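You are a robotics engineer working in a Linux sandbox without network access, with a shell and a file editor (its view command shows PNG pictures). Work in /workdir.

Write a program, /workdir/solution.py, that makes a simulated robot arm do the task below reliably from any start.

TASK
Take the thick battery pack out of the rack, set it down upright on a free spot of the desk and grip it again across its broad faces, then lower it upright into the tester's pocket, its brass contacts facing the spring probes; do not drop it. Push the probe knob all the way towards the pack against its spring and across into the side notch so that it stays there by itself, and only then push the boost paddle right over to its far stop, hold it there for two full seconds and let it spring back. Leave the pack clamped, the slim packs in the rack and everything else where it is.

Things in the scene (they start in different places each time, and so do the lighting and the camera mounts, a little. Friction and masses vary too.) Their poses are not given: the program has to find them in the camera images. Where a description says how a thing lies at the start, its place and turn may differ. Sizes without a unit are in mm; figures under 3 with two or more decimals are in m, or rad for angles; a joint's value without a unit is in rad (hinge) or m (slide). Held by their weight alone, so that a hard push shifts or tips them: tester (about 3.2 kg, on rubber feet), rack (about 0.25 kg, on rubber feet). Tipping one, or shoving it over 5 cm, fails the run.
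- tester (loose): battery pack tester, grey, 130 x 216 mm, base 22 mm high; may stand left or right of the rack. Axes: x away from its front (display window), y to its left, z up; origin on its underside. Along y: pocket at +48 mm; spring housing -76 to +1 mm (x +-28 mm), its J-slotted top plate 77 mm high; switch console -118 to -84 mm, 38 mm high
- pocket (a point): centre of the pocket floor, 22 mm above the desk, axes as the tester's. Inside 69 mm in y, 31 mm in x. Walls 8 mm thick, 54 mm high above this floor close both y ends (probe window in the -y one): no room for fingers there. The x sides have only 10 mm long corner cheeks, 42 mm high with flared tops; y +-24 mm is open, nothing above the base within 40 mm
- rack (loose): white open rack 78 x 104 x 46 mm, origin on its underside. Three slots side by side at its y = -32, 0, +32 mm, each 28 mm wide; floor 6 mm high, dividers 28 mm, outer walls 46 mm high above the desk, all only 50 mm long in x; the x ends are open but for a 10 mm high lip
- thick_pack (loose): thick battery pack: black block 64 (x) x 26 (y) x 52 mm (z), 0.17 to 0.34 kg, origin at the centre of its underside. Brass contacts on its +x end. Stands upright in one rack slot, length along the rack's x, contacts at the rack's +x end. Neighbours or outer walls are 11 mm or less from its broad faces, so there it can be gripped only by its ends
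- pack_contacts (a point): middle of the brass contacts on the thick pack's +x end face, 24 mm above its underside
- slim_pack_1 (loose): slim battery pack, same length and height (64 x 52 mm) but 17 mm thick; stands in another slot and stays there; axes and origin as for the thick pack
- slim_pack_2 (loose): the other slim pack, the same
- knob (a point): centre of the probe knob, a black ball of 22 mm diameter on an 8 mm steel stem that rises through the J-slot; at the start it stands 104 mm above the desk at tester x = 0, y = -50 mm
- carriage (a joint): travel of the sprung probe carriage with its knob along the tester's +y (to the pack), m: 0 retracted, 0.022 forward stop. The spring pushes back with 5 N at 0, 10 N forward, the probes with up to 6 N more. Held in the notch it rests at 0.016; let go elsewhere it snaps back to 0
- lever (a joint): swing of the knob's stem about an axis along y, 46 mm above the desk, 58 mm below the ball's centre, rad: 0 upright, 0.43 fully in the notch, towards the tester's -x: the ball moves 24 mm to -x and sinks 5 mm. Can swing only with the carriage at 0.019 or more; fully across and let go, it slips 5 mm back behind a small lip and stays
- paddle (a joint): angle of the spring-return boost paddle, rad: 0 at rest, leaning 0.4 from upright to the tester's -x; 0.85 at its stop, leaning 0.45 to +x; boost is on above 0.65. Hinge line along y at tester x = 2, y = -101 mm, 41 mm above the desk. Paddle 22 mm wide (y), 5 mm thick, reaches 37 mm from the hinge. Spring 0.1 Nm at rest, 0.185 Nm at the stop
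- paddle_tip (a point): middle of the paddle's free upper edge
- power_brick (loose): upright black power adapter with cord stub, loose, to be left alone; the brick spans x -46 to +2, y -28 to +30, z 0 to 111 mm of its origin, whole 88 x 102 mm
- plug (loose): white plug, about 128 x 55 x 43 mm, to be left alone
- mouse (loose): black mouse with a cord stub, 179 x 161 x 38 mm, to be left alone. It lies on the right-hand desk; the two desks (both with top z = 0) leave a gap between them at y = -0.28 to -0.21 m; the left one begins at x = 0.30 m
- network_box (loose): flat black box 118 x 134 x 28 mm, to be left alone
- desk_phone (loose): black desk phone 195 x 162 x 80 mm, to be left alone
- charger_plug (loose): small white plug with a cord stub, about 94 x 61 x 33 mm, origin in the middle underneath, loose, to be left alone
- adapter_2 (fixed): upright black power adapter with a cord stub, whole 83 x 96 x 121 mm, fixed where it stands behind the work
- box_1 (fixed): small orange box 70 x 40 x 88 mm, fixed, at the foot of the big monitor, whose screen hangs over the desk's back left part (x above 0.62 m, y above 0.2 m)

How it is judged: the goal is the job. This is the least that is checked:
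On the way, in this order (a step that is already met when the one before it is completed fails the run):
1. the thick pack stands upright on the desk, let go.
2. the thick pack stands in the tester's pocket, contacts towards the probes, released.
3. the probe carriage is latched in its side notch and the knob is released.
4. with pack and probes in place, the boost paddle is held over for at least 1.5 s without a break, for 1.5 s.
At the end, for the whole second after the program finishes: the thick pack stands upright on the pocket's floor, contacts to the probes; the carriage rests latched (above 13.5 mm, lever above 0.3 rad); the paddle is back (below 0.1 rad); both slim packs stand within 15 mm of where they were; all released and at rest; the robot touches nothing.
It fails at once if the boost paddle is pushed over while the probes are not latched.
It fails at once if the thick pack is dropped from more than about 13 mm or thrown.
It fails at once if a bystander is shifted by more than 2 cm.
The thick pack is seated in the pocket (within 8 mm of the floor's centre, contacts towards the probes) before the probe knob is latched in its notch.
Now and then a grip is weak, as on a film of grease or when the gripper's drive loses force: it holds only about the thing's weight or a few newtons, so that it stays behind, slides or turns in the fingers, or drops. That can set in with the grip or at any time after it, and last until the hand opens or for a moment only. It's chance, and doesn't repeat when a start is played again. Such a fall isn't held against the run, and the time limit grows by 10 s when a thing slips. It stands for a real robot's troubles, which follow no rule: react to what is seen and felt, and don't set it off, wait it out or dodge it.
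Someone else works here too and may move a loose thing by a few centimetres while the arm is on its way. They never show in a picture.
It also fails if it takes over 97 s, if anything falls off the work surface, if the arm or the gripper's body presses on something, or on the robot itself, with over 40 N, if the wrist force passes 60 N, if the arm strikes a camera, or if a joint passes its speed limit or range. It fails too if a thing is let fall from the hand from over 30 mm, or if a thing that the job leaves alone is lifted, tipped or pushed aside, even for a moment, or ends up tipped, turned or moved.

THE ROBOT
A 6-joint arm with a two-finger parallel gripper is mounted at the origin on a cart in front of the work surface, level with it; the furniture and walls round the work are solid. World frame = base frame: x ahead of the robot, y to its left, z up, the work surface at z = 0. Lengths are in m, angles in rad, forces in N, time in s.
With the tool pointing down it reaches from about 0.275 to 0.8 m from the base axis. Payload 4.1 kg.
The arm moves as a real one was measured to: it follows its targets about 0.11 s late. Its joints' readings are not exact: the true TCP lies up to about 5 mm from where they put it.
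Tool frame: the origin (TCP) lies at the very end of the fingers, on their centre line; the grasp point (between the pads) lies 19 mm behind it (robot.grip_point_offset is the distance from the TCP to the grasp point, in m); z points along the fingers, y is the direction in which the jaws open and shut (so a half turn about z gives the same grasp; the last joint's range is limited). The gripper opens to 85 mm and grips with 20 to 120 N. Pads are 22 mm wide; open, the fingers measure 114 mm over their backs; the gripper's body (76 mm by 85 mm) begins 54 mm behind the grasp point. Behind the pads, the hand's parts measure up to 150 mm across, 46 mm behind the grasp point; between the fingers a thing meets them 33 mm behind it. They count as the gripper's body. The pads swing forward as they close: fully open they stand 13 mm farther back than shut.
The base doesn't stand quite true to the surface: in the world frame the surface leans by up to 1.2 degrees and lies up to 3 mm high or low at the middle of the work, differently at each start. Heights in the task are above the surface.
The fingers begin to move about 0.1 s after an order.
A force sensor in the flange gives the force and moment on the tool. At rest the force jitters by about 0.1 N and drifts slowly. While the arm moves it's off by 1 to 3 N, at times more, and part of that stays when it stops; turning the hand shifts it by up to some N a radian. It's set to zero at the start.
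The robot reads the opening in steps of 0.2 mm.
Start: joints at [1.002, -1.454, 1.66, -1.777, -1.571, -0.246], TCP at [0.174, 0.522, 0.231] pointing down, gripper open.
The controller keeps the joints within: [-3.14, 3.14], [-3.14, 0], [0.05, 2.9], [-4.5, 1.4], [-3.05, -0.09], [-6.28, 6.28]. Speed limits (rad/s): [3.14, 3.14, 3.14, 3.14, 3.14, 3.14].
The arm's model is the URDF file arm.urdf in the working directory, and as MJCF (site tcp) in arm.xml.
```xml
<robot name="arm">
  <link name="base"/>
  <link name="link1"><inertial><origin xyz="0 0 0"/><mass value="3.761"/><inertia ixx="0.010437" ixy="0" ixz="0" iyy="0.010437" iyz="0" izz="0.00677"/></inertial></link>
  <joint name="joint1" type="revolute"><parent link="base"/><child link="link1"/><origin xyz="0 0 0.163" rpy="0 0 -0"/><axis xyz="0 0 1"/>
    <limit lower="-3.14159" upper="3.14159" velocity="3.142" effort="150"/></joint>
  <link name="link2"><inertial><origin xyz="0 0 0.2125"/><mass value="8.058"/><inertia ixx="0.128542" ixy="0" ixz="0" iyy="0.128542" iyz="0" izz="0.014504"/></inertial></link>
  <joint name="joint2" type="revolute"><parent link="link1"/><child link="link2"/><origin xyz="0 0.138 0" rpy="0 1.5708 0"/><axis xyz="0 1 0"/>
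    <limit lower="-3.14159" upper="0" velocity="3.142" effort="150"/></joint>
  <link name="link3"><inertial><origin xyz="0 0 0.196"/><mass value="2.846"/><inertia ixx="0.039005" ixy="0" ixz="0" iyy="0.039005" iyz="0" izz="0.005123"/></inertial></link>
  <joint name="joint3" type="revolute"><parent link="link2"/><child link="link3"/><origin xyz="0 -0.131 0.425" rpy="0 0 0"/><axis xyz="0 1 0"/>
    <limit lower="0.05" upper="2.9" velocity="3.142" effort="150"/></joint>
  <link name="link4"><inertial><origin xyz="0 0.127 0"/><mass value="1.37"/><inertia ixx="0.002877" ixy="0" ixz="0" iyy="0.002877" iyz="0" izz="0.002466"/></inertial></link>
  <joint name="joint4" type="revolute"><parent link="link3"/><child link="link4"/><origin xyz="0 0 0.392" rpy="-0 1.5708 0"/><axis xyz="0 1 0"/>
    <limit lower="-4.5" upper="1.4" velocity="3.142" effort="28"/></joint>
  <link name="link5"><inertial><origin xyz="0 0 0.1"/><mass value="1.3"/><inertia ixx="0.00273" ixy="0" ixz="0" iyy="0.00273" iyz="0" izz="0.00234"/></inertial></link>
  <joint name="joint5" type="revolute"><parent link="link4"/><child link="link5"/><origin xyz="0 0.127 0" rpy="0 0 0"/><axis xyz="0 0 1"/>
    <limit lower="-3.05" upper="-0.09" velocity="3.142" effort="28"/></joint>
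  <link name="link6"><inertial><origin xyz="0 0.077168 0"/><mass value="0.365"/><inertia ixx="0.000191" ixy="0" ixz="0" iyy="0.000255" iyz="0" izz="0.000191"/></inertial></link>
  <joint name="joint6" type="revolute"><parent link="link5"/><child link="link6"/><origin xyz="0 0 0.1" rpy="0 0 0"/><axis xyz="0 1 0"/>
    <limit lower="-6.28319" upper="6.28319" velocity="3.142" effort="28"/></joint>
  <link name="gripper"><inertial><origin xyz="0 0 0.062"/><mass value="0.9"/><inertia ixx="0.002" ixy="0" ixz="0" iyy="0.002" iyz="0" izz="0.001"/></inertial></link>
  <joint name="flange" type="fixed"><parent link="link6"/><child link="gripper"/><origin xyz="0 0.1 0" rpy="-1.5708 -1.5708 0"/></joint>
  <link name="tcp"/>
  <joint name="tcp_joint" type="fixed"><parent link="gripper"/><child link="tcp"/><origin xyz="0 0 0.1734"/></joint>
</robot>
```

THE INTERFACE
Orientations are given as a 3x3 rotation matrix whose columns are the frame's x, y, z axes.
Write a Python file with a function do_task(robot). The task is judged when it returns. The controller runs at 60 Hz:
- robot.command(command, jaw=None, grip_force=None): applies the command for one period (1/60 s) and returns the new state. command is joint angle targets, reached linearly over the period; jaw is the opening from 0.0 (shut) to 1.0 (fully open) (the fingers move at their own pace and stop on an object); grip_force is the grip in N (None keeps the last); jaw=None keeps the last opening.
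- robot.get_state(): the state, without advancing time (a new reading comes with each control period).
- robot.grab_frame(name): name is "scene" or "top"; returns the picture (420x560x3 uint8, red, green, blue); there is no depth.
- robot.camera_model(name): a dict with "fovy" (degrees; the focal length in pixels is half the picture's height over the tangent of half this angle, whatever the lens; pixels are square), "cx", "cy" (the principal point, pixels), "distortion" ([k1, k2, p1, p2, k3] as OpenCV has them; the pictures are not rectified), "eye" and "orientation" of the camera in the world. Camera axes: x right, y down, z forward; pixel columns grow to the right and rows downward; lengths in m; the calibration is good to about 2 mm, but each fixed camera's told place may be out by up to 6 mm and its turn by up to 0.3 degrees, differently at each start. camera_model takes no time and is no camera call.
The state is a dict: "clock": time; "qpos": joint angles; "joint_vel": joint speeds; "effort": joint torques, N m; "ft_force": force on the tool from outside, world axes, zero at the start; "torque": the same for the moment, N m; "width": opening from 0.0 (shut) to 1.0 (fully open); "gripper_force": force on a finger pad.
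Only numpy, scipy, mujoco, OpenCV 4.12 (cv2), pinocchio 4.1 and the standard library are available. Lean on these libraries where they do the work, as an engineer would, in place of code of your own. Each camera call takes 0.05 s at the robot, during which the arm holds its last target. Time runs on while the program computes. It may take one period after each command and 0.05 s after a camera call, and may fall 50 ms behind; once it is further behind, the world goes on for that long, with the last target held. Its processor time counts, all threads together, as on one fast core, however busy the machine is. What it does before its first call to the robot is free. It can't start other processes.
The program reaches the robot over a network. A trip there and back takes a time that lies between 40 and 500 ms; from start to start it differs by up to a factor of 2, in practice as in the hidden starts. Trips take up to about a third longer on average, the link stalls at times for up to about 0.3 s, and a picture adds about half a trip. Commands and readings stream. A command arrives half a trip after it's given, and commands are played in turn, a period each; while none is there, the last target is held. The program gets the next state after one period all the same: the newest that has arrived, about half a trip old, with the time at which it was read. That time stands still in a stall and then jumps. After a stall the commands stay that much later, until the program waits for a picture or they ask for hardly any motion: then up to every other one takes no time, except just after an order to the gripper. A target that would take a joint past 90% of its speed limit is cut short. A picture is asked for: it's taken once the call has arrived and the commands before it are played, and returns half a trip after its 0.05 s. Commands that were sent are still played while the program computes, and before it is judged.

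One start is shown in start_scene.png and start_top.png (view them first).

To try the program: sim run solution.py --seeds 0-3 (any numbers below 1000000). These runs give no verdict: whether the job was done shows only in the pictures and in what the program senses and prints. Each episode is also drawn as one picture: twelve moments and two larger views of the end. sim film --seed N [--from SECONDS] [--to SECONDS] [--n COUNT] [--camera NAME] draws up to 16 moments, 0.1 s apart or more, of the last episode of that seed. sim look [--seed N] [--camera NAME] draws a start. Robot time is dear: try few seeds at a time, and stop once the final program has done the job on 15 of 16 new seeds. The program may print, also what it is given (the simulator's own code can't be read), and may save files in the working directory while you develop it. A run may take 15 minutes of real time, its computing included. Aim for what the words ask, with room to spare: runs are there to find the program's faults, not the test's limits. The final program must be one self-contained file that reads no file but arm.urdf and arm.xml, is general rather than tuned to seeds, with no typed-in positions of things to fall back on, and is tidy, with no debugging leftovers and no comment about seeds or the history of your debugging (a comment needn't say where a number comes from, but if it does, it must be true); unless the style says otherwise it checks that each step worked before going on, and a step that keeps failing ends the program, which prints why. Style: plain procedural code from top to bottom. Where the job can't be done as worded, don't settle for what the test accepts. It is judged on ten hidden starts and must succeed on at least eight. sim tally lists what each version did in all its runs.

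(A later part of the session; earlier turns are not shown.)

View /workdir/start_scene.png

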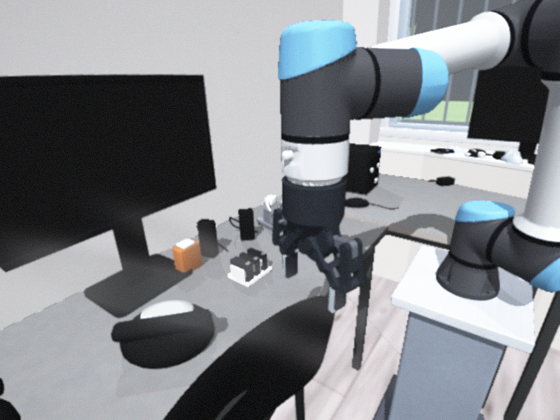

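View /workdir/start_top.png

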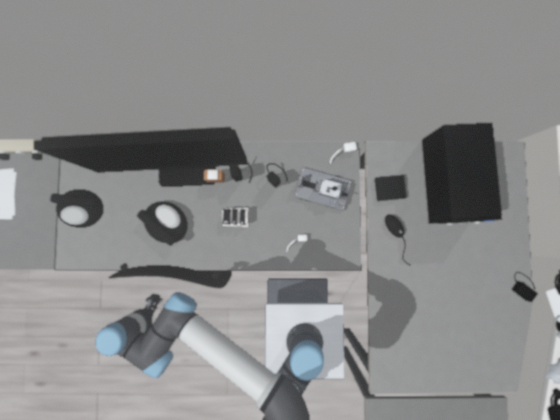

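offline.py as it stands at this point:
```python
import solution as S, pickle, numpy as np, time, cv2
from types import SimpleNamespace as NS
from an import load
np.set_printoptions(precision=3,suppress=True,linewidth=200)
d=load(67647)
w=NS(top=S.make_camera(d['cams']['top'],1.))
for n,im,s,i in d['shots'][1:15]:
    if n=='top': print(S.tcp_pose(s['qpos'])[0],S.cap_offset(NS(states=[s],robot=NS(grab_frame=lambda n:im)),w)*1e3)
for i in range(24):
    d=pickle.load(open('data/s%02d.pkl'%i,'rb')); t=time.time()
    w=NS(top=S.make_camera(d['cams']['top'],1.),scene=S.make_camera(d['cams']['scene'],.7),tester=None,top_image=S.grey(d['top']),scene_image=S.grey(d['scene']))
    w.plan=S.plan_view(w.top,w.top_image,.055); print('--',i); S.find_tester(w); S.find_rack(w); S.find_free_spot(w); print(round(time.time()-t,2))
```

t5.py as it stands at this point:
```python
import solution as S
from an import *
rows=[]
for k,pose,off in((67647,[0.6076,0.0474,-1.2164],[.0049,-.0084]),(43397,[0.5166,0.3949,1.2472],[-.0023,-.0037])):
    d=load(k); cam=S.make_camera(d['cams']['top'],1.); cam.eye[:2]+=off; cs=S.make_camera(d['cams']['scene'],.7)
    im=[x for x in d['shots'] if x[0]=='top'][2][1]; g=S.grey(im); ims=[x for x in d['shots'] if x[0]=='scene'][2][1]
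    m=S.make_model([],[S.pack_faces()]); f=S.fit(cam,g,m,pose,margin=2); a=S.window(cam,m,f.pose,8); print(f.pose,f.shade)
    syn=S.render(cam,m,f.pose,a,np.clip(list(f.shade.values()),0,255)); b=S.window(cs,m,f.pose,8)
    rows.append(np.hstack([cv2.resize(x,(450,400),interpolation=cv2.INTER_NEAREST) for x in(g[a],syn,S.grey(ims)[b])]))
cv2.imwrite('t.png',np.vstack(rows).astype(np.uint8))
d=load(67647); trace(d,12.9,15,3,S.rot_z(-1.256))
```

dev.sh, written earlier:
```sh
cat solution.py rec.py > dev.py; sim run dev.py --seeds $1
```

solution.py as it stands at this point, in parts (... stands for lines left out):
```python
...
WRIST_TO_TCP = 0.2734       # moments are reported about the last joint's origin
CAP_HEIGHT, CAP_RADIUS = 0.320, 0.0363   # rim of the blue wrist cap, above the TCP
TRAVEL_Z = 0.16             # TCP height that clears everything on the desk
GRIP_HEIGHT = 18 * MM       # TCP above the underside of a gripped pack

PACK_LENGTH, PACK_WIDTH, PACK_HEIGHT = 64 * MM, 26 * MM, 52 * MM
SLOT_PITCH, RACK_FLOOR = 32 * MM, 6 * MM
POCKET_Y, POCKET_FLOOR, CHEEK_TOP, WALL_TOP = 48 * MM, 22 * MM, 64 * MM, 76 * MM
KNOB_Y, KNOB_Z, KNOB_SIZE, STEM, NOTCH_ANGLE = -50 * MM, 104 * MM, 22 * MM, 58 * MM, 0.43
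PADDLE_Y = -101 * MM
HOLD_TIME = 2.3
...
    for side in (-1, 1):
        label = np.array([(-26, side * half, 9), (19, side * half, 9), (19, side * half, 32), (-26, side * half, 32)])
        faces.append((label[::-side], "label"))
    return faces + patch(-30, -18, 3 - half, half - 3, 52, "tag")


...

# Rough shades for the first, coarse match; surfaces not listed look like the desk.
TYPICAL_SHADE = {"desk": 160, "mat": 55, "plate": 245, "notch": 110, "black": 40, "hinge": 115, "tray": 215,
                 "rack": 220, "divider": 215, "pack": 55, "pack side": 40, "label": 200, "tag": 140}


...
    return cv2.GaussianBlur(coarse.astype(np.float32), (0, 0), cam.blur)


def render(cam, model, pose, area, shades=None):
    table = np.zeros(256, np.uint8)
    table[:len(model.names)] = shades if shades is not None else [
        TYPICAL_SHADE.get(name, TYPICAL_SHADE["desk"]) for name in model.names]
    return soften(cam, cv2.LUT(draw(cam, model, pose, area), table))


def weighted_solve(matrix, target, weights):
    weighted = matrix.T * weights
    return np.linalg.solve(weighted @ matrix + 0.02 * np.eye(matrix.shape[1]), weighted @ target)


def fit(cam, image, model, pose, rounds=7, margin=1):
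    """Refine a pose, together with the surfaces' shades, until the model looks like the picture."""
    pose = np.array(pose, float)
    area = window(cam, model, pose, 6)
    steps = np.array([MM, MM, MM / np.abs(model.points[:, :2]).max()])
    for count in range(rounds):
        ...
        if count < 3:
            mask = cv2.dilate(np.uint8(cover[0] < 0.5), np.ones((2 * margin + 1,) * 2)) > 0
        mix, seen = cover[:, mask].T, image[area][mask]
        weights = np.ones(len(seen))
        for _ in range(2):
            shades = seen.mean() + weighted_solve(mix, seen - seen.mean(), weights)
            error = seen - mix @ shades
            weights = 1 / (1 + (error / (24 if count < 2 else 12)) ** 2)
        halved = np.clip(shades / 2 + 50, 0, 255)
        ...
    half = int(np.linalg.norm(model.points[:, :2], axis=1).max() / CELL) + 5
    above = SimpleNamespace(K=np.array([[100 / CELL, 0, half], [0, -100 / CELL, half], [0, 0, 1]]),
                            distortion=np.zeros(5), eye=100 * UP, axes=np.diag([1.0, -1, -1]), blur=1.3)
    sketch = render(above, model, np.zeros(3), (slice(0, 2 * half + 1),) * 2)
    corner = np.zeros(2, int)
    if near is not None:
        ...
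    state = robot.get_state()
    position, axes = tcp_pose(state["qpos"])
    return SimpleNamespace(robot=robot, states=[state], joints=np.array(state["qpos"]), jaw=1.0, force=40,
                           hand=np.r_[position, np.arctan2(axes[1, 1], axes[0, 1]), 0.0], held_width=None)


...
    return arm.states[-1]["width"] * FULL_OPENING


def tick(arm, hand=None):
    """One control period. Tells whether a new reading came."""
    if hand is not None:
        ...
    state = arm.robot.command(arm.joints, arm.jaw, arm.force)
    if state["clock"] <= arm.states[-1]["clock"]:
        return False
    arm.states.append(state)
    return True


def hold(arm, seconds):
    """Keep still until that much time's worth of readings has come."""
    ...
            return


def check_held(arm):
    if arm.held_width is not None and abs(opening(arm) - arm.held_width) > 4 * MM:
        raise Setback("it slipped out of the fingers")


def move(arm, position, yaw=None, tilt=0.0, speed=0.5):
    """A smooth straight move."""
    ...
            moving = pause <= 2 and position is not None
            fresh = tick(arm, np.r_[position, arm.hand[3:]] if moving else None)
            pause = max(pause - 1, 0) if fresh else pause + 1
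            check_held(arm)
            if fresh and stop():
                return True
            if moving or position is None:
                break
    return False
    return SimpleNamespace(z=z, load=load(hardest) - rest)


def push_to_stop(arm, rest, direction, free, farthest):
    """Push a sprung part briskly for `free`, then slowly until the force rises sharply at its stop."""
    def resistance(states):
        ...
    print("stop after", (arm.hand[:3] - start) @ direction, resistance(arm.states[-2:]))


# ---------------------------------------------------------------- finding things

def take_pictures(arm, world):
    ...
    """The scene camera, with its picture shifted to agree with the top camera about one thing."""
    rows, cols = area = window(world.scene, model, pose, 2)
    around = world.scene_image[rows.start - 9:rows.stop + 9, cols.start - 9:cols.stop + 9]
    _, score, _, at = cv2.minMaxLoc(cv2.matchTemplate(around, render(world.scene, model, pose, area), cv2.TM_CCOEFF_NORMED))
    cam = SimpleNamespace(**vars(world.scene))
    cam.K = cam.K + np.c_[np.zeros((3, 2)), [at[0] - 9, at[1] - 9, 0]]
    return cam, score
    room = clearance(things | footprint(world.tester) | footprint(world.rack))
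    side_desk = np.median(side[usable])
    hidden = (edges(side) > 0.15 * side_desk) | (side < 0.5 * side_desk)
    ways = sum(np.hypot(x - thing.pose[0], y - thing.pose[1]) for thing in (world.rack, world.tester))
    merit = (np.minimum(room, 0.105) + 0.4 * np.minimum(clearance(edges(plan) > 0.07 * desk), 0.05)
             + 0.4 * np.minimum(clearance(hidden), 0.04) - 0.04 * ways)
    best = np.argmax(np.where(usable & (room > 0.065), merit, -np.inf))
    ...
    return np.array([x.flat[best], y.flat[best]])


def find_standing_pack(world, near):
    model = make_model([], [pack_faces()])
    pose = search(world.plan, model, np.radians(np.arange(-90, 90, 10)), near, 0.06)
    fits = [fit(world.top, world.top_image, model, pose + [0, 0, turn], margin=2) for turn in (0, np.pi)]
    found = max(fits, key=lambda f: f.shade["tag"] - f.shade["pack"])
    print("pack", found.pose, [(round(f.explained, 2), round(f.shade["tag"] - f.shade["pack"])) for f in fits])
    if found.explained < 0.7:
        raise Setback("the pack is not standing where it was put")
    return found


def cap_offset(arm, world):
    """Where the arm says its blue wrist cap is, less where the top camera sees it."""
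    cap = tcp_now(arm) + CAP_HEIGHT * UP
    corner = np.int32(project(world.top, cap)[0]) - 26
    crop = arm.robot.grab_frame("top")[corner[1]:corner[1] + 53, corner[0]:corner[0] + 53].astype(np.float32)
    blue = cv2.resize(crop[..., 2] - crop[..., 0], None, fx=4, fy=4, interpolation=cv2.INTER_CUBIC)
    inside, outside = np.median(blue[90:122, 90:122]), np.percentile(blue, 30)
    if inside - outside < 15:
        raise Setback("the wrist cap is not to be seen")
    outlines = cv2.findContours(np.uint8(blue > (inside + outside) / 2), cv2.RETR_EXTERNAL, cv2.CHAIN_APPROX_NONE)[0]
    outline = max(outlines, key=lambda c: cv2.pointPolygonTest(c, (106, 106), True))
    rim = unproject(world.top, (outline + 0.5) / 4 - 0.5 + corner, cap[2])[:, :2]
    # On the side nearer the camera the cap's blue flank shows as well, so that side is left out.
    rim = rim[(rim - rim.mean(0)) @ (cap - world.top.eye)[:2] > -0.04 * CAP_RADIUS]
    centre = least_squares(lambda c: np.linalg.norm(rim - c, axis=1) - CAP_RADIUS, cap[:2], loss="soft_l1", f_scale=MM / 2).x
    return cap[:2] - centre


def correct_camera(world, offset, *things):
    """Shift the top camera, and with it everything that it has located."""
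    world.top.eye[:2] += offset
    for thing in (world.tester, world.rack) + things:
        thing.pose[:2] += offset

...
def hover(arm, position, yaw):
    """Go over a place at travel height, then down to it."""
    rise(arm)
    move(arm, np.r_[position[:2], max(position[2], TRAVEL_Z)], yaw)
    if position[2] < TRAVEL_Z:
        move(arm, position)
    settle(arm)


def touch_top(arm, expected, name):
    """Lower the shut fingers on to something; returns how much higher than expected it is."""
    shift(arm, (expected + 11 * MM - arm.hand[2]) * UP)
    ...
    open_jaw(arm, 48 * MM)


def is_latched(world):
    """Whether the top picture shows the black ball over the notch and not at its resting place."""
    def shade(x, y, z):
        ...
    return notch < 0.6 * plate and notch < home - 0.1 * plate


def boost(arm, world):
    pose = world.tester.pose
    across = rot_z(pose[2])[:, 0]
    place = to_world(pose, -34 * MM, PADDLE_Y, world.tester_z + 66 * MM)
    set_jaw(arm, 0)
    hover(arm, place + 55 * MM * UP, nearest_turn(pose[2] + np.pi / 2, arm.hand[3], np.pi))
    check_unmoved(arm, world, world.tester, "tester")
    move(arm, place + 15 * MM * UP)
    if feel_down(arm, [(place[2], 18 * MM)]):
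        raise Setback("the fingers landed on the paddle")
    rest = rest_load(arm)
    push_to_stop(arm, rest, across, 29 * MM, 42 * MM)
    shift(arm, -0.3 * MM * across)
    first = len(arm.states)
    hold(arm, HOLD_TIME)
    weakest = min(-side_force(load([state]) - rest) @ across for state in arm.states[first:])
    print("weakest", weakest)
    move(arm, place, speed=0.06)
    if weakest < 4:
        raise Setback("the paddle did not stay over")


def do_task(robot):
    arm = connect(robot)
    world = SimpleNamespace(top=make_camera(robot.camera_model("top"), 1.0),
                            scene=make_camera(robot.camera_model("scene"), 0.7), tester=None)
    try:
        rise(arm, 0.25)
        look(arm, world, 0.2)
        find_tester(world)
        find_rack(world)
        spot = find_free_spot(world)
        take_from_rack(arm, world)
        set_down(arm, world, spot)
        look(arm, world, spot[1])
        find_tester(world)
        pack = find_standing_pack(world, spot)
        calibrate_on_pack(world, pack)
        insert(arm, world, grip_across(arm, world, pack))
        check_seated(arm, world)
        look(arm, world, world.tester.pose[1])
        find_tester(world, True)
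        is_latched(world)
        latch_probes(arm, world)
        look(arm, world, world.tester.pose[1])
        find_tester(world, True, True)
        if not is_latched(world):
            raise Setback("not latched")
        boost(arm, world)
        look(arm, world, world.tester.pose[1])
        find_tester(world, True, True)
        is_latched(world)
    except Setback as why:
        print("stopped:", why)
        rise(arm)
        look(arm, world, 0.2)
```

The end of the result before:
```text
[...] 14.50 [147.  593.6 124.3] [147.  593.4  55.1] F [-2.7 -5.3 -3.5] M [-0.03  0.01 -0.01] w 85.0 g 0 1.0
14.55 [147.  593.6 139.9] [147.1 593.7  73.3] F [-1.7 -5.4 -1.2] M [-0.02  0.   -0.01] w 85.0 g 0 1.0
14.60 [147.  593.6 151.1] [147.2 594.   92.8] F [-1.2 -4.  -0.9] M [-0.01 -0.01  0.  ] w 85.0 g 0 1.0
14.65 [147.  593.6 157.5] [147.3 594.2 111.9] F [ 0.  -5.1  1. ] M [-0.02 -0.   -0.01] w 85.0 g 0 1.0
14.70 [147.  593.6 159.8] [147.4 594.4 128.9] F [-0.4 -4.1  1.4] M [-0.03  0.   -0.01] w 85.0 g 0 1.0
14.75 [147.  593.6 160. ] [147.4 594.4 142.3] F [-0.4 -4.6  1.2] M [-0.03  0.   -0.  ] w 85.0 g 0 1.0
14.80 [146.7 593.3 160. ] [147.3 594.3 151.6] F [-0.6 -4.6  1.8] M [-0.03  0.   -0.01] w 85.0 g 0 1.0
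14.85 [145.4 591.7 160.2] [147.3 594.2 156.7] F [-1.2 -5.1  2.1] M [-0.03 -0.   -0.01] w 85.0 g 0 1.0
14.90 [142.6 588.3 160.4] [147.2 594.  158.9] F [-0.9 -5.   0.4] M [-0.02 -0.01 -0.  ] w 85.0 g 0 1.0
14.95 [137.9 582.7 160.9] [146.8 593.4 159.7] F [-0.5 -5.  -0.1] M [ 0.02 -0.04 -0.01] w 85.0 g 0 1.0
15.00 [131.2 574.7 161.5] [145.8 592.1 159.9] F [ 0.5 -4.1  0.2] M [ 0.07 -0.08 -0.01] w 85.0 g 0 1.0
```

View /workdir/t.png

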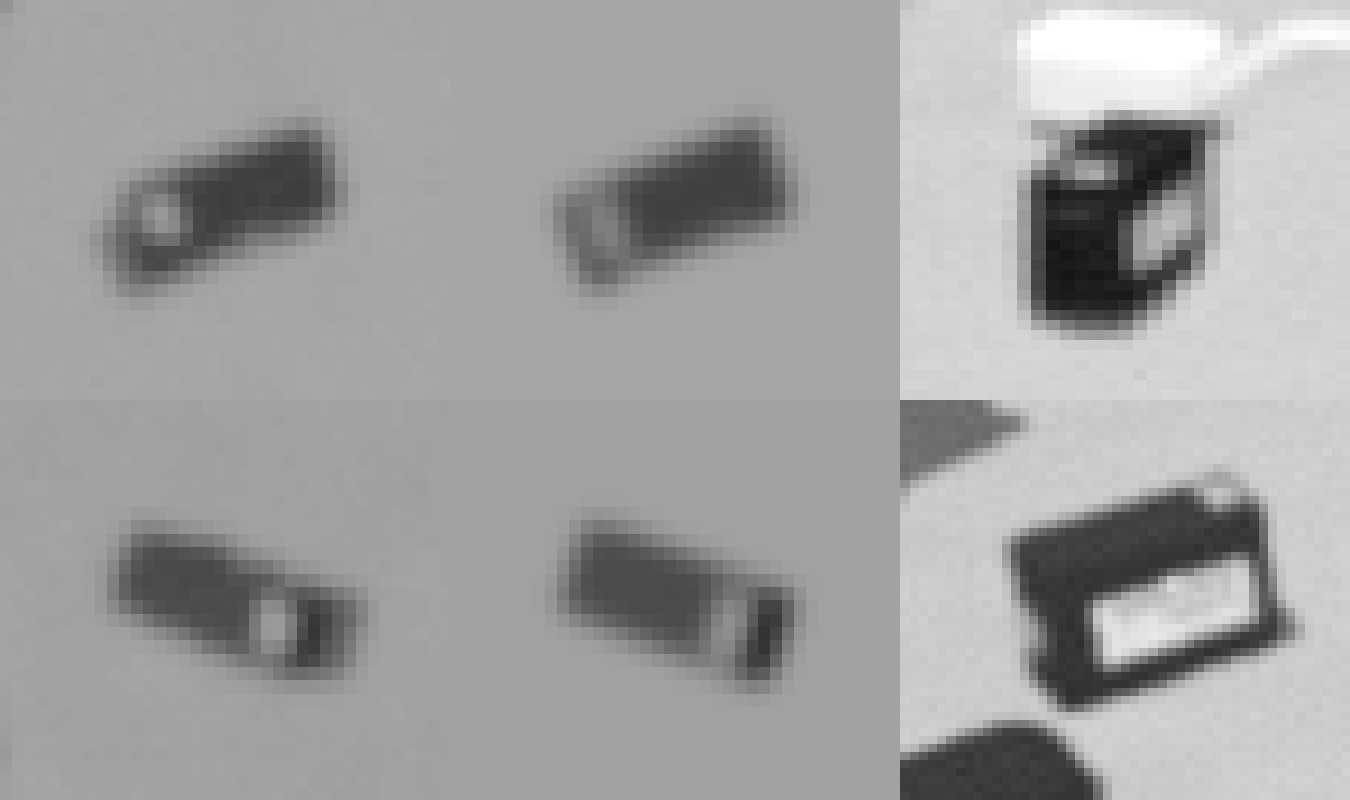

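```bash
cd /workdir; python - <<'E'
import re
s=open('solution.py').read()
def rep(a,b):
    global s
    assert s.count(a)==1,(s.count(a),a)
    s=s.replace(a,b)
def between(a,b,new):
    global s
    i=s.index(a); j=s.index(b,i) if b else len(s)
    s=s[:i]+new+s[j:]
rep('''    return faces + patch(-30, -18, 3 - half, half - 3, 52, "tag")''','''    return faces + patch(-30, -18, -0.62 * half, 0.62 * half, 52, "tag")''')
rep('"label": 200, "tag": 140}','"label": 170, "tag": 170}')
rep('''def render(cam, model, pose, area, shades=None):
    table = np.zeros(256, np.uint8)
    table[:len(model.names)] = shades if shades is not None else [
        TYPICAL_SHADE.get(name, TYPICAL_SHADE["desk"]) for name in model.names]
''','''def typical_shades(model):
    return np.array([TYPICAL_SHADE.get(name, TYPICAL_SHADE["desk"]) for name in model.names], float)


def render(cam, model, pose, area, shades):
    table = np.zeros(256, np.uint8)
    table[:len(shades)] = shades
''')
rep('''def weighted_solve(matrix, target, weights):
    weighted = matrix.T * weights
    return np.linalg.solve(weighted @ matrix + 0.02 * np.eye(matrix.shape[1]), weighted @ target)
''','''def weighted_solve(matrix, target, weights):
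    weighted = matrix.T * weights
    return np.linalg.solve(weighted @ matrix + 0.3 * np.eye(matrix.shape[1]), weighted @ target)
''')
rep('''        weights = np.ones(len(seen))
        for _ in range(2):
            shades = seen.mean() + weighted_solve(mix, seen - seen.mean(), weights)
''','''        usual = np.polyval(np.polyfit(mix @ typical, seen, 1), typical)
        weights = np.ones(len(seen))
        for _ in range(2):
            shades = usual + weighted_solve(mix, seen - mix @ usual, weights)
''')
rep('''    pose = np.array(pose, float)
    area = window''','''    pose, typical = np.array(pose, float), typical_shades(model)
    area = window''')
rep("(slice(0, 2 * half + 1),) * 2)","(slice(0, 2 * half + 1),) * 2, typical_shades(model))")
rep('''    _, score, _, at = cv2.minMaxLoc(cv2.matchTemplate(around, render(world.scene, model, pose, area), cv2.TM_CCOEFF_NORMED))
''','''    sketch = render(world.scene, model, pose, area, typical_shades(model))
    _, score, _, at = cv2.minMaxLoc(cv2.matchTemplate(around, sketch, cv2.TM_CCOEFF_NORMED))
''')
between('def push_to_stop','# ---------------------------------------------------------------- finding things','''def push_to_stop(arm, rest, direction, free, farthest, spring):
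    """Push a sprung part briskly for `free`, then slowly until the force rises sharply above `spring`."""
    def resistance(states):
        return -side_force(load(states) - rest) @ direction

    def at_stop():
        return resistance(arm.states[-2:]) > max(spring, resistance(arm.states[-13:-10])) + 1.5

    start = arm.hand[:3]
    if creep(arm, line(start, start + free * direction, 18 * MM), lambda: resistance(arm.states[-2:]) > spring + 6):
        raise Setback("the push met an obstacle")
    if not creep(arm, line(arm.hand[:3], start + farthest * direction, 3.5 * MM), at_stop):
        raise Setback("the push did not reach the stop")
    print("stop after", (arm.hand[:3] - start) @ direction, resistance(arm.states[-2:]))


''')
rep('''    ways = sum(np.hypot(x - thing.pose[0], y - thing.pose[1]) for thing in (world.rack, world.tester))
''','''    ways = sum(np.hypot(x - thing.pose[0], y - thing.pose[1]) for thing in (world.rack, world.tester))
''')
between('def find_standing_pack','def cap_offset','''def find_standing_pack(world, near):
    model = make_model([], [pack_faces()])
    plan = world.plan.copy()
    plan[footprint(world.tester) | footprint(world.rack)] = world.tester.shade["desk"]
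    pose = search(plan, model, np.radians(np.arange(-90, 90, 10)), near, 0.08)
    fits = [fit(world.top, world.top_image, model, pose + [0, 0, turn], margin=2) for turn in (0, np.pi)]
    found = max(fits, key=lambda f: f.shade["tag"] - f.shade["pack"])
    print("pack", found.pose, [(round(f.explained, 2), round(f.shade["tag"] - f.shade["pack"])) for f in fits])
    return found if found.explained > 0.8 else None


def still_in_rack(world):
    """Follow the rack, should it have been moved, and tell whether the thick pack is in its slot."""
    models = [rack_model(world.slot, emptied) for emptied in (False, True)]
    yaws = world.rack.pose[2] + np.radians(np.arange(-30, 31, 7.5))
    fits = [fit(world.top, world.top_image, model, search(world.plan, model, yaws, world.rack.pose)) for model in models]
    world.rack = max(fits, key=lambda f: f.explained)
    print("in rack?", world.rack.pose, [round(f.explained, 2) for f in fits])
    return world.rack is fits[0]


def surface(world, place):
    """The desk's height at a place, from the touches so far, and how far that may be out."""
    def terms(point):
        return np.array([3.5 * MM, 0.01 * (point[0] - 0.5), 0.01 * (point[1] - 0.13)])

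    known = np.reshape([terms(point) for point in world.touches], (-1, 3)) / MM
    spread = np.linalg.inv(np.eye(3) + known.T @ known)
    plane = spread @ known.T @ np.array([point[2] for point in world.touches]) / MM
    return terms(place) @ plane, 2.5 * MM + 2.4 * np.sqrt(terms(place) @ spread @ terms(place))


''')
between('def touch_top','def is_latched','''def touch_top(arm, world, height):
    """Lower the shut fingers on to something of a known height, and so learn the desk's height there."""
    level, doubt = surface(world, arm.hand)
    print("surface", level, doubt)
    shift(arm, (level + height + doubt + MM - arm.hand[2]) * UP)
    touch = feel_down(arm, [(level + height - doubt, 10 * MM)])
    if touch is None:
        raise Setback("the fingers did not find the top of the pack")
    world.touches.append(np.r_[arm.hand[:2], touch.z - height])
    shift(arm, 4 * MM * UP)
    return touch.z


def grip_from_above(arm, world, top, width, force):
    """From above the pack: feel for its top, open the fingers, go down round it and grip."""
    z = touch_top(arm, world, top)
    gap = min(width + 36 * MM, FULL_OPENING)
    open_jaw(arm, gap)
    drawn_back = 13 * MM * (gap / FULL_OPENING) ** 3
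    shift(arm, (z + 2 * MM - drawn_back - arm.hand[2]) * UP)
    if feel_down(arm, [(z - drawn_back - 4 * MM, 15 * MM)]):
        raise Setback("the open fingers landed on something")
    move(arm, np.r_[arm.hand[:2], z - PACK_HEIGHT + GRIP_HEIGHT])
    settle(arm)
    grip(arm, width, force)


def take_from_rack(arm, world):
    def above_pack():
        return to_world(world.rack.pose, 0, world.slot * SLOT_PITCH, 0.1)

    set_jaw(arm, 0)
    hover(arm, above_pack(), nearest_turn(world.rack.pose[2], 0, np.pi))
    offset = cap_offset(arm, world)
    print("cap", offset)
    correct_camera(world, offset)
    check_unmoved(arm, world, world.rack, "rack")
    move(arm, above_pack() - 20 * MM * UP)
    grip_from_above(arm, world, RACK_FLOOR + PACK_HEIGHT, PACK_LENGTH, 40)
    world.contacts = world.rack.pose[2] - arm.hand[3]
    shift(arm, 50 * MM * UP, speed=0.1)
    rise(arm)


def set_down(arm, world, spot):
    """Stand the held pack on the desk, turned much as it will be in the pocket."""
    # Edges that run along the top camera's pixel rows can't be located finely: keep them slanted.
    slant = nearest_turn(world.tester.pose[2], 0, np.pi / 2)
    facing = world.tester.pose[2] - slant + np.copysign(max(abs(slant), 0.2), slant) - np.pi / 2
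    level, doubt = surface(world, spot)
    z = level + GRIP_HEIGHT
    hover(arm, np.r_[spot, z + doubt + 28 * MM], nearest_turn(facing - world.contacts, MIDDLE_YAW))
    if not feel_down(arm, [(z + doubt, 22 * MM), (z - doubt - 5 * MM, 10 * MM)]):
        raise Setback("the pack did not meet the desk")
    if arm.held_width > PACK_HEIGHT:
        world.put_at = np.r_[tcp_now(arm)[:2], facing]
    open_jaw(arm, min(arm.held_width + 30 * MM, FULL_OPENING))


def calibrate_on_pack(world, pack):
    """The fingers centred the pack lengthwise, so its place shows what error the camera has left."""
    put_at, world.put_at = world.put_at, None
    along = rot_z(put_at[2])[:2, 0]
    error = put_at[:2] - pack.pose[:2]
    turn = nearest_turn(pack.pose[2] - put_at[2], 0, np.pi)
    print("pack error", error @ rot_z(put_at[2])[:2, :2], turn)
    if np.linalg.norm(error) < 8 * MM and abs(turn) < 0.08:
        # The pack and the wrist cap are about equally good witnesses, so they share the say.
        correct_camera(world, 0.5 * (error @ along) * along, pack)
        pack.pose += np.r_[0.5 * (error @ along) * along, -turn]


def grip_across(arm, world, pack):
    set_jaw(arm, 0)
    hover(arm, to_world(pack.pose, 0, 0, 0.09), nearest_turn(pack.pose[2] + np.pi / 2, MIDDLE_YAW, np.pi))
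    check_unmoved(arm, world, pack, "pack")
    grip_from_above(arm, world, PACK_HEIGHT, PACK_WIDTH, 60)
    world.contacts = pack.pose[2] - arm.hand[3]
    shift(arm, 20 * MM * UP, speed=0.1)


def insert(arm, world):
    """Lower the held pack into the pocket, stepping aside from whatever it touches. Tells whether it went in."""
    pose = world.tester.pose
    axes, pocket = rot_z(pose[2]), to_world(pose, 0, POCKET_Y, 0)
    level, doubt = surface(world, pocket)
    print("surface", level, doubt)
    floor, cheeks, walls = level + GRIP_HEIGHT + np.array([POCKET_FLOOR, CHEEK_TOP, WALL_TOP])
    hover(arm, pocket + (walls + 38 * MM) * UP, nearest_turn(pose[2] - np.pi / 2 - world.contacts, MIDDLE_YAW))
    check_unmoved(arm, world, world.tester, "tester")
    legs = [(walls + doubt, 22 * MM), (walls - doubt, 9 * MM), (cheeks - 8 * MM, 14 * MM),
            (floor + doubt, 22 * MM), (floor - doubt - 5 * MM, 10 * MM)]
    for _ in range(5):
        touch = feel_down(arm, legs)
        if touch is None:
            return False
        force, moment = touch.load[:3] @ axes, touch.load[3:] @ axes
        from_below = force[2] > np.hypot(force[0], force[1])
        if from_below and touch.z < cheeks - 15 * MM:
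            open_jaw(arm, 44 * MM)
            return True
        if from_below and touch.z > (cheeks + walls) / 2:
            end = np.sign(moment[0] - (WRIST_TO_TCP + GRIP_HEIGHT) * force[1])
            aside = [0, -3 * MM * end, 0]
        else:
            aside = np.r_[force[:2], 0] / np.hypot(force[0], force[1]) * 2 * MM
        print("aside", aside, force, moment)
        shift(arm, 3 * MM * UP)
        shift(arm, axes @ aside)
    return False


def check_seated(arm, world):
    """Touch the top of the pack in the pocket: it must be as low as the pocket's floor lets it be."""
    shift(arm, (surface(world, arm.hand)[0] + 0.092 - arm.hand[2]) * UP)
    settle(arm)
    open_jaw(arm, 0)
    touch_top(arm, world, POCKET_FLOOR + PACK_HEIGHT)


def load_tester(arm, world):
    """Look where the pack is and take it one stage farther. Tells whether it is now seated in the pocket."""
    look(arm, world, world.pack_near[1])
    find_tester(world)
    if world.rack is None:
        find_rack(world)
        in_rack = True
    else:
        in_rack = still_in_rack(world)
    if in_rack and arm.held_width is None:
        spot = find_free_spot(world)
        take_from_rack(arm, world)
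        set_down(arm, world, spot)
        return False
    if arm.held_width is None:
        pack = find_standing_pack(world, world.pack_near)
        if pack is None:
            raise Setback("the pack is not to be seen")
        if world.put_at is not None:
            calibrate_on_pack(world, pack)
        grip_across(arm, world, pack)
    if arm.held_width < PACK_HEIGHT and insert(arm, world):
        check_seated(arm, world)
        return True
    set_down(arm, world, find_free_spot(world))
    return False


def swing_into_notch(arm, rest, across, forward):
    """With the carriage at its stop: take the ball across, then let the spring draw it behind the lip."""
    pushing, start = rest_load(arm), arm.hand[:3]
    angles = np.r_[np.arange(0, NOTCH_ANGLE - 0.04, 0.3 / RATE), np.arange(NOTCH_ANGLE - 0.04, NOTCH_ANGLE + 0.07, 0.08 / RATE)]
    arc = [start - STEM * (np.sin(a) * across + (1 - np.cos(a)) * UP) for a in angles]
    hit = creep(arm, arc, lambda: side_force(load(arm.states[-2:]) - pushing) @ across > 5)
    swing = (start - arm.hand[:3]) @ across
    print("swing", swing, hit)
    if swing < 20 * MM:
        move(arm, start, speed=0.05)
        raise Setback("the knob did not go across")
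    shift(arm, 0.7 * MM * across)

    def unloaded():
        return -side_force(load(arm.states[-2:]) - rest) @ forward < 4

    caught = creep(arm, line(arm.hand[:3], arm.hand[:3] - 10 * MM * forward, 6 * MM), unloaded)
    print("caught", caught)


def latch_probes(arm, world):
    """Look at the knob and, if it is not in its notch, put it there. Tells whether it was seen latched."""
    look(arm, world, world.tester.pose[1])
    find_tester(world, loaded=True)
    if is_latched(world):
        find_tester(world, loaded=True, latched=True)
        return True
    pose = world.tester.pose
    across, forward, _ = rot_z(pose[2]).T
    # The hand stands a little ahead of the ball, so that closing pushes it along, not against its back stop.
    place = to_world(pose, 0, KNOB_Y + 3 * MM, surface(world, pose)[0] + KNOB_Z - 12 * MM)
    set_jaw(arm, 48 * MM)
    hover(arm, place + 30 * MM * UP, nearest_turn(pose[2] + np.pi / 2, MIDDLE_YAW, np.pi))
    check_unmoved(arm, world, world.tester, "tester")
    if feel_down(arm, [(place[2] + 8 * MM, 18 * MM), (place[2], 30 * MM)]):
        raise Setback("the fingers landed on the knob")
    rest = rest_load(arm)
    try:
        grip(arm, KNOB_GRIP, 30)
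        push_to_stop(arm, rest, forward, 15 * MM, 31 * MM, spring=12)
        shift(arm, -1.4 * MM * forward)
        swing_into_notch(arm, rest, across, forward)
    except Setback:
        move(arm, place, speed=0.05)
        raise
    finally:
        open_jaw(arm, 48 * MM)
    return False


''')
between('def boost',None,'''def boost(arm, world):
    """Push the paddle to its stop with the side of the shut fingers, hold it there and let it back."""
    if world.boost_tried and not latch_probes(arm, world):
        raise Setback("the probes were no longer latched")
    world.boost_tried = True
    pose = world.tester.pose
    across = rot_z(pose[2])[:, 0]
    place = to_world(pose, -35 * MM, PADDLE_Y, surface(world, to_world(pose, 0, PADDLE_Y, 0))[0] + 66 * MM)
    set_jaw(arm, 0)
    hover(arm, place + 55 * MM * UP, nearest_turn(pose[2] + np.pi / 2, MIDDLE_YAW, np.pi))
    check_unmoved(arm, world, world.tester, "tester")
    move(arm, place + 15 * MM * UP)
    if feel_down(arm, [(place[2], 18 * MM)]):
        raise Setback("the fingers landed on the paddle")
    rest = rest_load(arm)
    try:
        push_to_stop(arm, rest, across, 29 * MM, 45 * MM, spring=6)
        shift(arm, -0.3 * MM * across)
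        first = len(arm.states)
        hold(arm, HOLD_TIME)
        weakest = min(-side_force(load([state]) - rest) @ across for state in arm.states[first:])
        print("weakest", weakest)
        if weakest < 4:
            raise Setback("the paddle did not stay over")
    finally:
        move(arm, place, speed=0.06)
    return True


def back_off(arm):
    """After a setback, let go of anything but a well-held pack and rise clear."""
    if arm.held_width is not None and abs(opening(arm) - arm.held_width) > 4 * MM:
        arm.held_width = None
    if arm.held_width is None and opening(arm) > 3 * MM:
        open_jaw(arm, min(opening(arm) + 18 * MM, FULL_OPENING))
    rise(arm, speed=0.2)


def persist(arm, world, step, rounds):
    """Repeat a step until it reports that it is done."""
    reason = "it did not get done"
    for _ in range(rounds):
        try:
            if step(arm, world):
                return True
        except Setback as setback:
            reason = str(setback)
            print(f"{step.__name__}: {reason}")
            back_off(arm)
    print(f"Giving up at {step.__name__}: {reason}.")
    return False


def do_task(robot):
    arm = connect(robot)
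    world = SimpleNamespace(top=make_camera(robot.camera_model("top"), 1.0),
                            scene=make_camera(robot.camera_model("scene"), 0.7),
                            tester=None, rack=None, touches=[], put_at=None, boost_tried=False)
    rise(arm, 0.25)
    if persist(arm, world, load_tester, 6) and persist(arm, world, latch_probes, 4) and persist(arm, world, boost, 3):
        look(arm, world, world.tester.pose[1])
        is_latched(world)
        print("Done.")
''')
rep('look(arm, world, world.pack_near[1])','look(arm, world, arm.held_at[1])')
rep('find_standing_pack(world, world.pack_near)','find_standing_pack(world, arm.held_at)')
rep('held_width=None)','held_width=None,\n                           held_at=position)')
rep('''    arm.states.append(state)
    return True''','''    arm.states.append(state)
    if holding(arm):
        arm.held_at = tcp_now(arm)
    return True''')
rep('''def tick(arm''','''def holding(arm):
    return arm.held_width is not None and abs(opening(arm) - arm.held_width) < 4 * MM


def tick(arm''')
rep('''    if arm.held_width is not None and abs(opening(arm) - arm.held_width) > 4 * MM:
        raise''','''    if arm.held_width is not None and not holding(arm):
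        raise''')
rep('''    if arm.held_width is not None and abs(opening(arm) - arm.held_width) > 4 * MM:
        arm.held_width = None''','''    if not holding(arm):
        arm.held_width = None''')
rep("KNOB_Y, KNOB_Z, KNOB_SIZE, STEM, NOTCH_ANGLE = -50 * MM, 104 * MM, 22 * MM, 58 * MM, 0.43","KNOB_Y, KNOB_Z, STEM, NOTCH_ANGLE = -50 * MM, 104 * MM, 58 * MM, 0.43\nKNOB_GRIP = 20 * MM         # the 22 mm ball sinks into the pads a little")
rep("GRIP_HEIGHT = 18","MIDDLE_YAW = -0.8           # hand yaws are chosen near this, well inside the last joint's range\nGRIP_HEIGHT = 18")
rep('''    rise(arm)
    move(arm, np.r_[position[:2], max(position[2], TRAVEL_Z)], yaw)
''','''    rise(arm)
    check_held(arm)
    move(arm, np.r_[position[:2], max(position[2], TRAVEL_Z)], yaw, speed=0.5 if arm.held_width is None else 0.3)
    check_held(arm)
''')
open('solution.py','w').write(s)
E
python offline.py | sed 's/np.float64//g' | awk '/^--/{printf "\n"} {printf "%s | ", $0}' | cut -c1-200; python t5.py | head -2
```

```bash
cd /workdir; sed -i 's/sim run dev.py --seeds $1/sim run dev.py --seeds $1 | sed "s\/np.float64\/\/g"/' dev.sh; sh dev.sh 1-2
```

```text
[0.457 0.028 0.09 ] [ 4.928 -8.451] | [0.31  0.164 0.18 ] [ 5.453 -6.003] | [0.31  0.225 0.18 ] [ 5.342 -6.183] | [0.358 0.08  0.178] [ 2.208 -7.585] | 
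-- 0 | tester [0.526 0.357 0.315] 0.95 0.39 | top [[(1.12), (0.58), (1.05)], [(1.31), (0.87), (1.35)]] [0.66  0.    0.599] | rack [ 0.457  0.029 -0.184] 0 0.91 | spot 0.61 0.043999999999999984 0.10493
-- 1 | tester [ 0.533 -0.016 -0.339] 0.93 0.5 | top [[(1.0), (0.82), (0.58)], [(0.89), (1.13), (1.3)]] [0.556 0.35  0.   ] | scene 0.86 [0.236 0.195 0.   ] | rack [ 0.418  0.257 -0.046] 1 0.92 | spot 
-- 2 | tester [ 0.451 -0.059 -0.284] 0.88 0.62 | top [[(1.03), (0.87), (0.75)], [(1.02), (1.18), (1.26)]] [0.321 0.145 0.   ] | rack [ 0.491  0.218 -0.724] 1 0.79 | spot 0.394 0.33199999999999996 0.10
-- 3 | tester [0.46  0.298 0.053] 0.94 0.48 | top [[(0.79), (0.49), (0.89)], [(1.17), (0.69), (1.06)]] [0.479 0.    0.592] | rack [ 0.429 -0.045 -0.356] 0 0.94 | spot 0.5469999999999999 -0.139 0.10066
-- 4 | tester [ 0.459  0.379 -0.148] 0.94 0.5 | top [[(0.53), (0.71), (1.03)], [(1.28), (0.98), (0.75)]] [0.    0.289 0.668] | rack [ 0.631 -0.09  -0.039] -1 0.93 | spot 0.595 0.09799999999999998 0.10
-- 5 | tester [ 0.516  0.042 -0.294] 0.9 0.69 | top [[(1.12), (0.86), (0.59)], [(0.88), (1.16), (1.39)]] [0.644 0.378 0.   ] | scene 0.75 [0.216 0.109 0.   ] | rack [0.396 0.375 0.025] 1 0.92 | spot 0
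-- 6 | tester [ 0.485 -0.097 -0.083] 0.87 0.68 | top [[(1.08), (0.81), (0.35)], [(0.64), (1.08), (1.31)]] [1.135 0.84  0.   ] | scene 0.92 [0.456 0.379 0.   ] | rack [ 0.469  0.366 -0.304] 1 0.97 | sp
-- 7 | tester [ 0.454  0.21  -0.198] 0.89 0.66 | top [[(0.91), (0.56), (0.88)], [(1.07), (0.76), (1.02)]] [0.486 0.    0.459] | rack [ 0.568 -0.16   0.009] 0 0.93 | spot 0.523 -0.013000000000000012 0.
-- 8 | tester [ 0.55  -0.014  0.205] 0.95 0.43 | top [[(0.87), (0.7), (0.42)], [(0.8), (1.12), (1.28)]] [0.733 0.505 0.   ] | scene 0.77 [0.418 0.342 0.   ] | rack [ 0.539  0.323 -0.251] 1 0.96 | spot
-- 9 | tester [0.546 0.332 0.182] 0.89 0.61 | top [[(1.03), (0.96), (0.46)], [(0.85), (1.22), (1.37)]] [0.81  0.737 0.   ] | rack [ 0.481 -0.019  0.587] 1 0.93 | spot 0.577 0.09799999999999998 0.10493
-- 10 | tester [ 0.479 -0.08   0.189] 0.93 0.52 | top [[(1.21), (1.0), (0.43)], [(0.58), (1.16), (1.31)]] [1.035 0.854 0.   ] | scene 0.87 [0.383 0.24  0.   ] | rack [0.505 0.387 0.178] 1 0.94 | spot 
-- 11 | tester [ 0.59  -0.053 -0.325] 0.82 0.88 | top [[(0.47), (1.14), (1.2)], [(1.4), (1.36), (0.8)]] [0.    0.899 0.943] | scene 0.65 [0.    0.642 0.693] | rack [ 0.524  0.189 -0.882] -1 0.92 | spo
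-- 12 | tester [ 0.492  0.346 -0.235] 0.91 0.62 | top [[(1.18), (1.13), (0.37)], [(0.69), (1.43), (1.44)]] [1.163 1.121 0.   ] | rack [0.455 0.06  0.276] 1 0.95 | spot 0.583 0.09499999999999997 0.0910
-- 13 | tester [ 0.525  0.219 -0.156] 0.91 0.66 | top [[(0.66), (0.29), (0.67)], [(0.89), (0.53), (0.85)]] [0.806 0.    0.831] | rack [ 0.527 -0.111 -0.477] 0 0.97 | spot 0.403 -0.028000000000000025 0
-- 14 | tester [0.528 0.408 0.264] 0.92 0.5 | top [[(0.57), (0.69), (0.91)], [(1.23), (1.08), (0.89)]] [0.    0.189 0.46 ] | rack [ 0.443 -0.141 -0.333] -1 0.88 | spot 0.40900000000000003 0.2089999999
-- 15 | tester [ 0.522  0.033 -0.318] 0.89 0.69 | top [[(1.13), (0.9), (0.5)], [(0.73), (1.13), (1.38)]] [0.822 0.593 0.   ] | scene 0.72 [0.172 0.161 0.   ] | rack [0.523 0.23  0.08 ] 1 0.94 | spot 0
-- 16 | tester [ 0.534 -0.018 -0.099] 0.86 0.79 | top [[(1.24), (0.78), (0.99)], [(1.19), (1.0), (1.43)]] [0.461 0.    0.231] | scene 0.82 [0.222 0.    0.176] | rack [ 0.567  0.242 -0.008] 0 0.87 | sp
-- 17 | tester [ 0.548  0.222 -0.11 ] 0.93 0.52 | top [[(0.76), (0.31), (0.74)], [(1.08), (0.69), (1.14)]] [0.912 0.    0.881] | rack [ 0.54  -0.019  0.653] 0 0.97 | spot 0.391 0.33799999999999997 0.1
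-- 18 | tester [ 0.508  0.334 -0.29 ] 0.91 0.57 | top [[(0.89), (0.98), (0.41)], [(0.63), (1.13), (1.06)]] [0.778 0.866 0.   ] | rack [ 0.496 -0.093 -0.226] 1 0.95 | spot 0.55 0.055999999999999994 0.1
-- 19 | tester [ 0.5    0.215 -0.309] 0.95 0.43 | top [[(0.57), (0.87), (1.01)], [(1.17), (1.1), (0.74)]] [0.    0.425 0.582] | rack [ 0.588 -0.059  0.032] -1 0.92 | spot 0.397 0.401 0.105000004 | 0.4
-- 20 | tester [0.516 0.156 0.003] 0.7 1.14 | top [[(0.93), (0.82), (1.03)], [(1.19), (0.96), (1.06)]] [0.12 0.   0.22] | rack [ 0.413 -0.144  0.062] 0 0.72 | spot 0.391 0.33199999999999996 0.09826977
-- 21 | tester [ 0.495 -0.02  -0.287] 0.86 0.67 | top [[(0.65), (1.01), (1.06)], [(1.29), (1.2), (0.92)]] [0.    0.446 0.493] | scene 0.87 [0.    0.195 0.213] | rack [ 0.581  0.201 -0.172] -1 0.88 | s
-- 22 | tester [0.525 0.293 0.113] 0.86 0.79 | top [[(0.39), (0.91), (1.12)], [(1.31), (1.17), (0.69)]] [0.    0.851 1.058] | rack [ 0.629 -0.093  0.575] -1 0.96 | spot 0.469 -0.010000000000000009 0.1
-- 23 | tester [ 0.449 -0.021 -0.261] 0.9 0.68 | top [[(1.01), (0.93), (0.6)], [(0.94), (1.29), (1.28)]] [0.516 0.433 0.   ] | scene 0.81 [0.32  0.288 0.   ] | rack [ 0.505  0.261 -0.089] 1 0.9 | spot
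[ 0.6076  0.0472 -1.2226] {'desk': np.float64(165.39822613931636), 'label': np.float64(155.4512844330229), 'pack': np.float64(64.46148541043314), 'pack side': np.float64(6.314934151960038), 'tag': np.float64(152.1667373019126)}
[0.5169 0.3949 1.2449] {'desk': np.float64(161.30139380043047), 'label': np.float64(126.35957803805033), 'pack': np.float64(74.35740969602983), 'pack side': np.float64(29.442823598951545), 'tag': np.float64(169.2772321944562)}
```

```text
seed 1: ran (75.11 s, 0.49 s of it while the program computed)
  peaks (forces smoothed over 0.04 s; joint_speed as a share of its limit): {'wrist_N': 26.01, 'joint_speed': 0.68}
  printed:
      2.1 tester [0.5259 0.357  0.3156] 0.95 0.39
      2.1 top [[(1.12), (0.58), (1.05)], [(1.32), (0.87), (1.34)]] [0.6599 0.     0.5922]
      2.1 scene 0.94 [0.1859 0.     0.1693]
      2.2 rack [ 0.4567  0.0285 -0.1849] 0 0.91
      2.2 spot 0.61 0.043999999999999984 0.104934886
      4.1 cap [ 0.0049 -0.0085]
      4.2 unmoved? rack 0.88 [0 0]
      4.5 surface 0.0 0.011352804218136309
      6.4 touch 0.0615 [-7.849   2.1162 23.0898  0.4184  2.1235  0.0039]
     15.6 touch 0.0202 [-2.7969  0.873  14.5958 -0.0813  0.8534 -0.0733]
     18.3 tester [0.5308 0.3486 0.3138] 0.95 0.39
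     18.3 in rack? [ 0.4625  0.0201 -0.1875] [(0.32), (0.95)]
     18.4 pack [ 0.6075  0.0472 -1.2156] [((0.93), 85), ((0.84), -12)]
     18.4 pack error [0.0039 0.0015] 0.03967529918668711
     20.9 unmoved? pack 0.92 [0 0]
     20.9 surface 0.0030516706837502338 0.0066517105598103525
     23.0 touch 0.0536 [-5.0215  1.5236 16.7691  0.4153  1.5263 -0.0068]
     26.5 surface 0.001503558274708836 0.010888157676515962
     30.1 unmoved? tester 0.8 [0 0]
     37.0 touch 0.0435 [-2.9719 -1.9635 13.9754 -0.5112  1.0724  0.0151]
     38.4 surface 0.001503558274708836 0.010888157676515962
     40.4 touch 0.0774 [-3.962  -2.2983 14.2078 -0.6627  1.0882  0.005 ]
     42.7 tester [0.531  0.3464 0.3216] 0.94 0.46
     42.7 latched? 201.89136 79.57078 226.97462
     44.9 unmoved? tester 0.73 [0 0]
     51.3 stop after 0.02494909090909092 17.50976195779884
     55.9 swing 0.027772741869902 True
     57.7 caught True
     60.0 tester [0.531  0.3469 0.3168] 0.81 0.56
     60.0 latched? 73.83273 180.86826 226.84308
     60.0 tester [0.5311 0.3466 0.3168] 0.94 0.44
     61.5 unmoved? tester 0.8 [0 0]
     68.1 stop after 0.03854181818181823 9.491611919021132
     70.6 weakest 8.893899131565068
     73.7 latched? 75.609406 183.31691 226.47368
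     73.7 Done.
    data/r67647.pkl
seed 2: stopped at 97.01 s: out of time (97.01 s, 0.65 s of it while the program computed)
  peaks (forces smoothed over 0.04 s; joint_speed as a share of its limit): {'wrist_N': 19.13, 'joint_speed': 0.69}; upsets: ['tester was moved 19 mm at 24.7 s']
  printed:
      2.0 tester [ 0.4511 -0.0588 -0.2853] 0.88 0.62
      2.1 top [[(1.03), (0.88), (0.73)], [(1.03), (1.16), (1.31)]] [0.3536 0.1943 0.    ]
      2.2 scene 0.83 [0.5577 0.524  0.    ]
      2.2 rack [ 0.491   0.2185 -0.7193] 1 0.8
      2.2 spot 0.595 0.09799999999999998 0.10312559
      3.8 cap [-0.003  -0.0048]
      3.9 unmoved? rack 0.95 [0 0]
      4.2 surface 0.0 0.01129181546143846
      6.0 touch 0.0618 [-5.0014 -0.2292 15.565   0.0622  1.3131 -0.0074]
     15.1 touch 0.0206 [-2.6574 -0.1178 13.6307  0.2449  0.7454  0.0623]
     17.6 tester [ 0.448  -0.0637 -0.2828] 0.88 0.61
     17.7 in rack? [ 0.4881  0.2131 -0.7227] [(0.57), (0.82)]
     17.7 pack [0.5913 0.0831 1.2476] [((0.89), 47), ((0.86), 8)]
     17.7 pack error [-0.0154 -0.0005] -0.03787368670602698
     20.4 unmoved? pack 0.92 [0 0]
     20.4 surface 0.003076365931481587 0.00705527618543407
     22.4 touch 0.0538 [-3.5857 -0.9255 14.5317 -0.1579  1.0531  0.0136]
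     25.9 surface 0.0016933401352481224 0.006981760586093164
     29.6 unmoved? tester 0.5 [-3 -2]
     29.6 load_tester: the tester has been moved
     31.1 tester [ 0.4647 -0.0723 -0.2812] 0.8 0.8
     31.1 in rack? [ 0.4883  0.213  -0.7329] [(0.58), (0.81)]
     31.1 surface 0.0016023699909076456 0.006870228408765116
     33.0 unmoved? tester 0.64 [0 0]
     36.1 touch 0.0925 [-0.6681  1.7833 11.1588 -0.0168  0.4938 -0.0762]
     36.1 aside [0, (0.003), 0] [-1.1367  1.5278 11.1588] [-0.1532  0.4697 -0.0762]
     37.6 touch 0.0922 [-1.8398  3.0589 12.0346  0.1432  0.6632 -0.0991]
     37.6 aside [0, (0.003), 0] [-2.6163  2.4282 12.0346] [-0.0465  0.6769 -0.0991]
     39.1 touch 0.0921 [-1.8453  2.7598 12.5258  0.1376  0.6669 -0.1078]
     39.1 aside [0, (0.003), 0] [-2.5387  2.1393 12.5258] [-0.0528  0.6789 -0.1078]
     40.5 touch 0.092 [-1.4472  2.1764 11.2644  0.1045  0.5901 -0.0938]
     40.5 aside [0, (0.003), 0] [-1.9943  1.6894 11.2644] [-0.0634  0.5959 -0.0938]
     42.0 touch 0.0919 [-1.638   2.1006 10.6864  0.0976  0.558  -0.0935]
     42.0 aside [0, (0.003), 0] [-2.1566  1.5635 10.6864] [-0.0611  0.5632 -0.0935]
     42.4 spot 0.5920000000000001 0.09499999999999997 0.10377208
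     46.9 touch 0.0206 [-2.7452 -0.6606 12.7443  0.0254  0.691   0.0297]
     49.6 tester [ 0.4644 -0.0728 -0.2824] 0.88 0.58
     49.6 in rack? [ 0.4882  0.213  -0.7265] [(0.58), (0.81)]
     49.6 pack [0.5893 0.0774 1.3331] [((0.82), 102), ((0.65), -5)]
     53.7 unmoved? pack 0.92 [0 0]
     53.7 surface 0.00204859169224619 0.00466182719364234
     55.4 touch 0.0537 [-3.5022 -0.4838 13.3619 -0.0652  0.9316  0.0068]
     58.9 surface 0.0014237791164207047 0.006513808669031708
     62.7 unmoved? tester 0.61 [0 0]
     65.8 touch 0.092 [-0.8395  1.815   3.4119  0.345   0.1344 -0.0255]
     65.8 aside [0, (0.003), 0] [-1.3121  1.5091  3.4119] [ 0.2938  0.2252 -0.0255]
     70.6 touch 0.0404 [-5.7908  0.724  18.4615  0.4856  1.4799  0.03  ]
     72.0 surface 0.0014423471145939568 0.0064606667328117925
     74.0 touch 0.0735 [-4.8939  1.2145 17.3976  0.4945  1.2893  0.0127]
     76.0 tester [ 0.4655 -0.0735 -0.3034] 0.89 0.6
     76.0 latched? 229.19379 92.597275 244.80438
     78.3 unmoved? tester 0.91 [0 0]
     88.2 latch_probes: the push did not reach the stop
     90.6 tester [ 0.4671 -0.0674 -0.2978] 0.87 0.67
     90.6 latched? 225.92642 98.1091 244.78687
     92.1 unmoved? tester 0.9 [0 0]
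seed 1 drawn, picture: /workdir/pics/film_32_1.png
seed 2 drawn, picture: /workdir/pics/film_32_2.png
2 run
```

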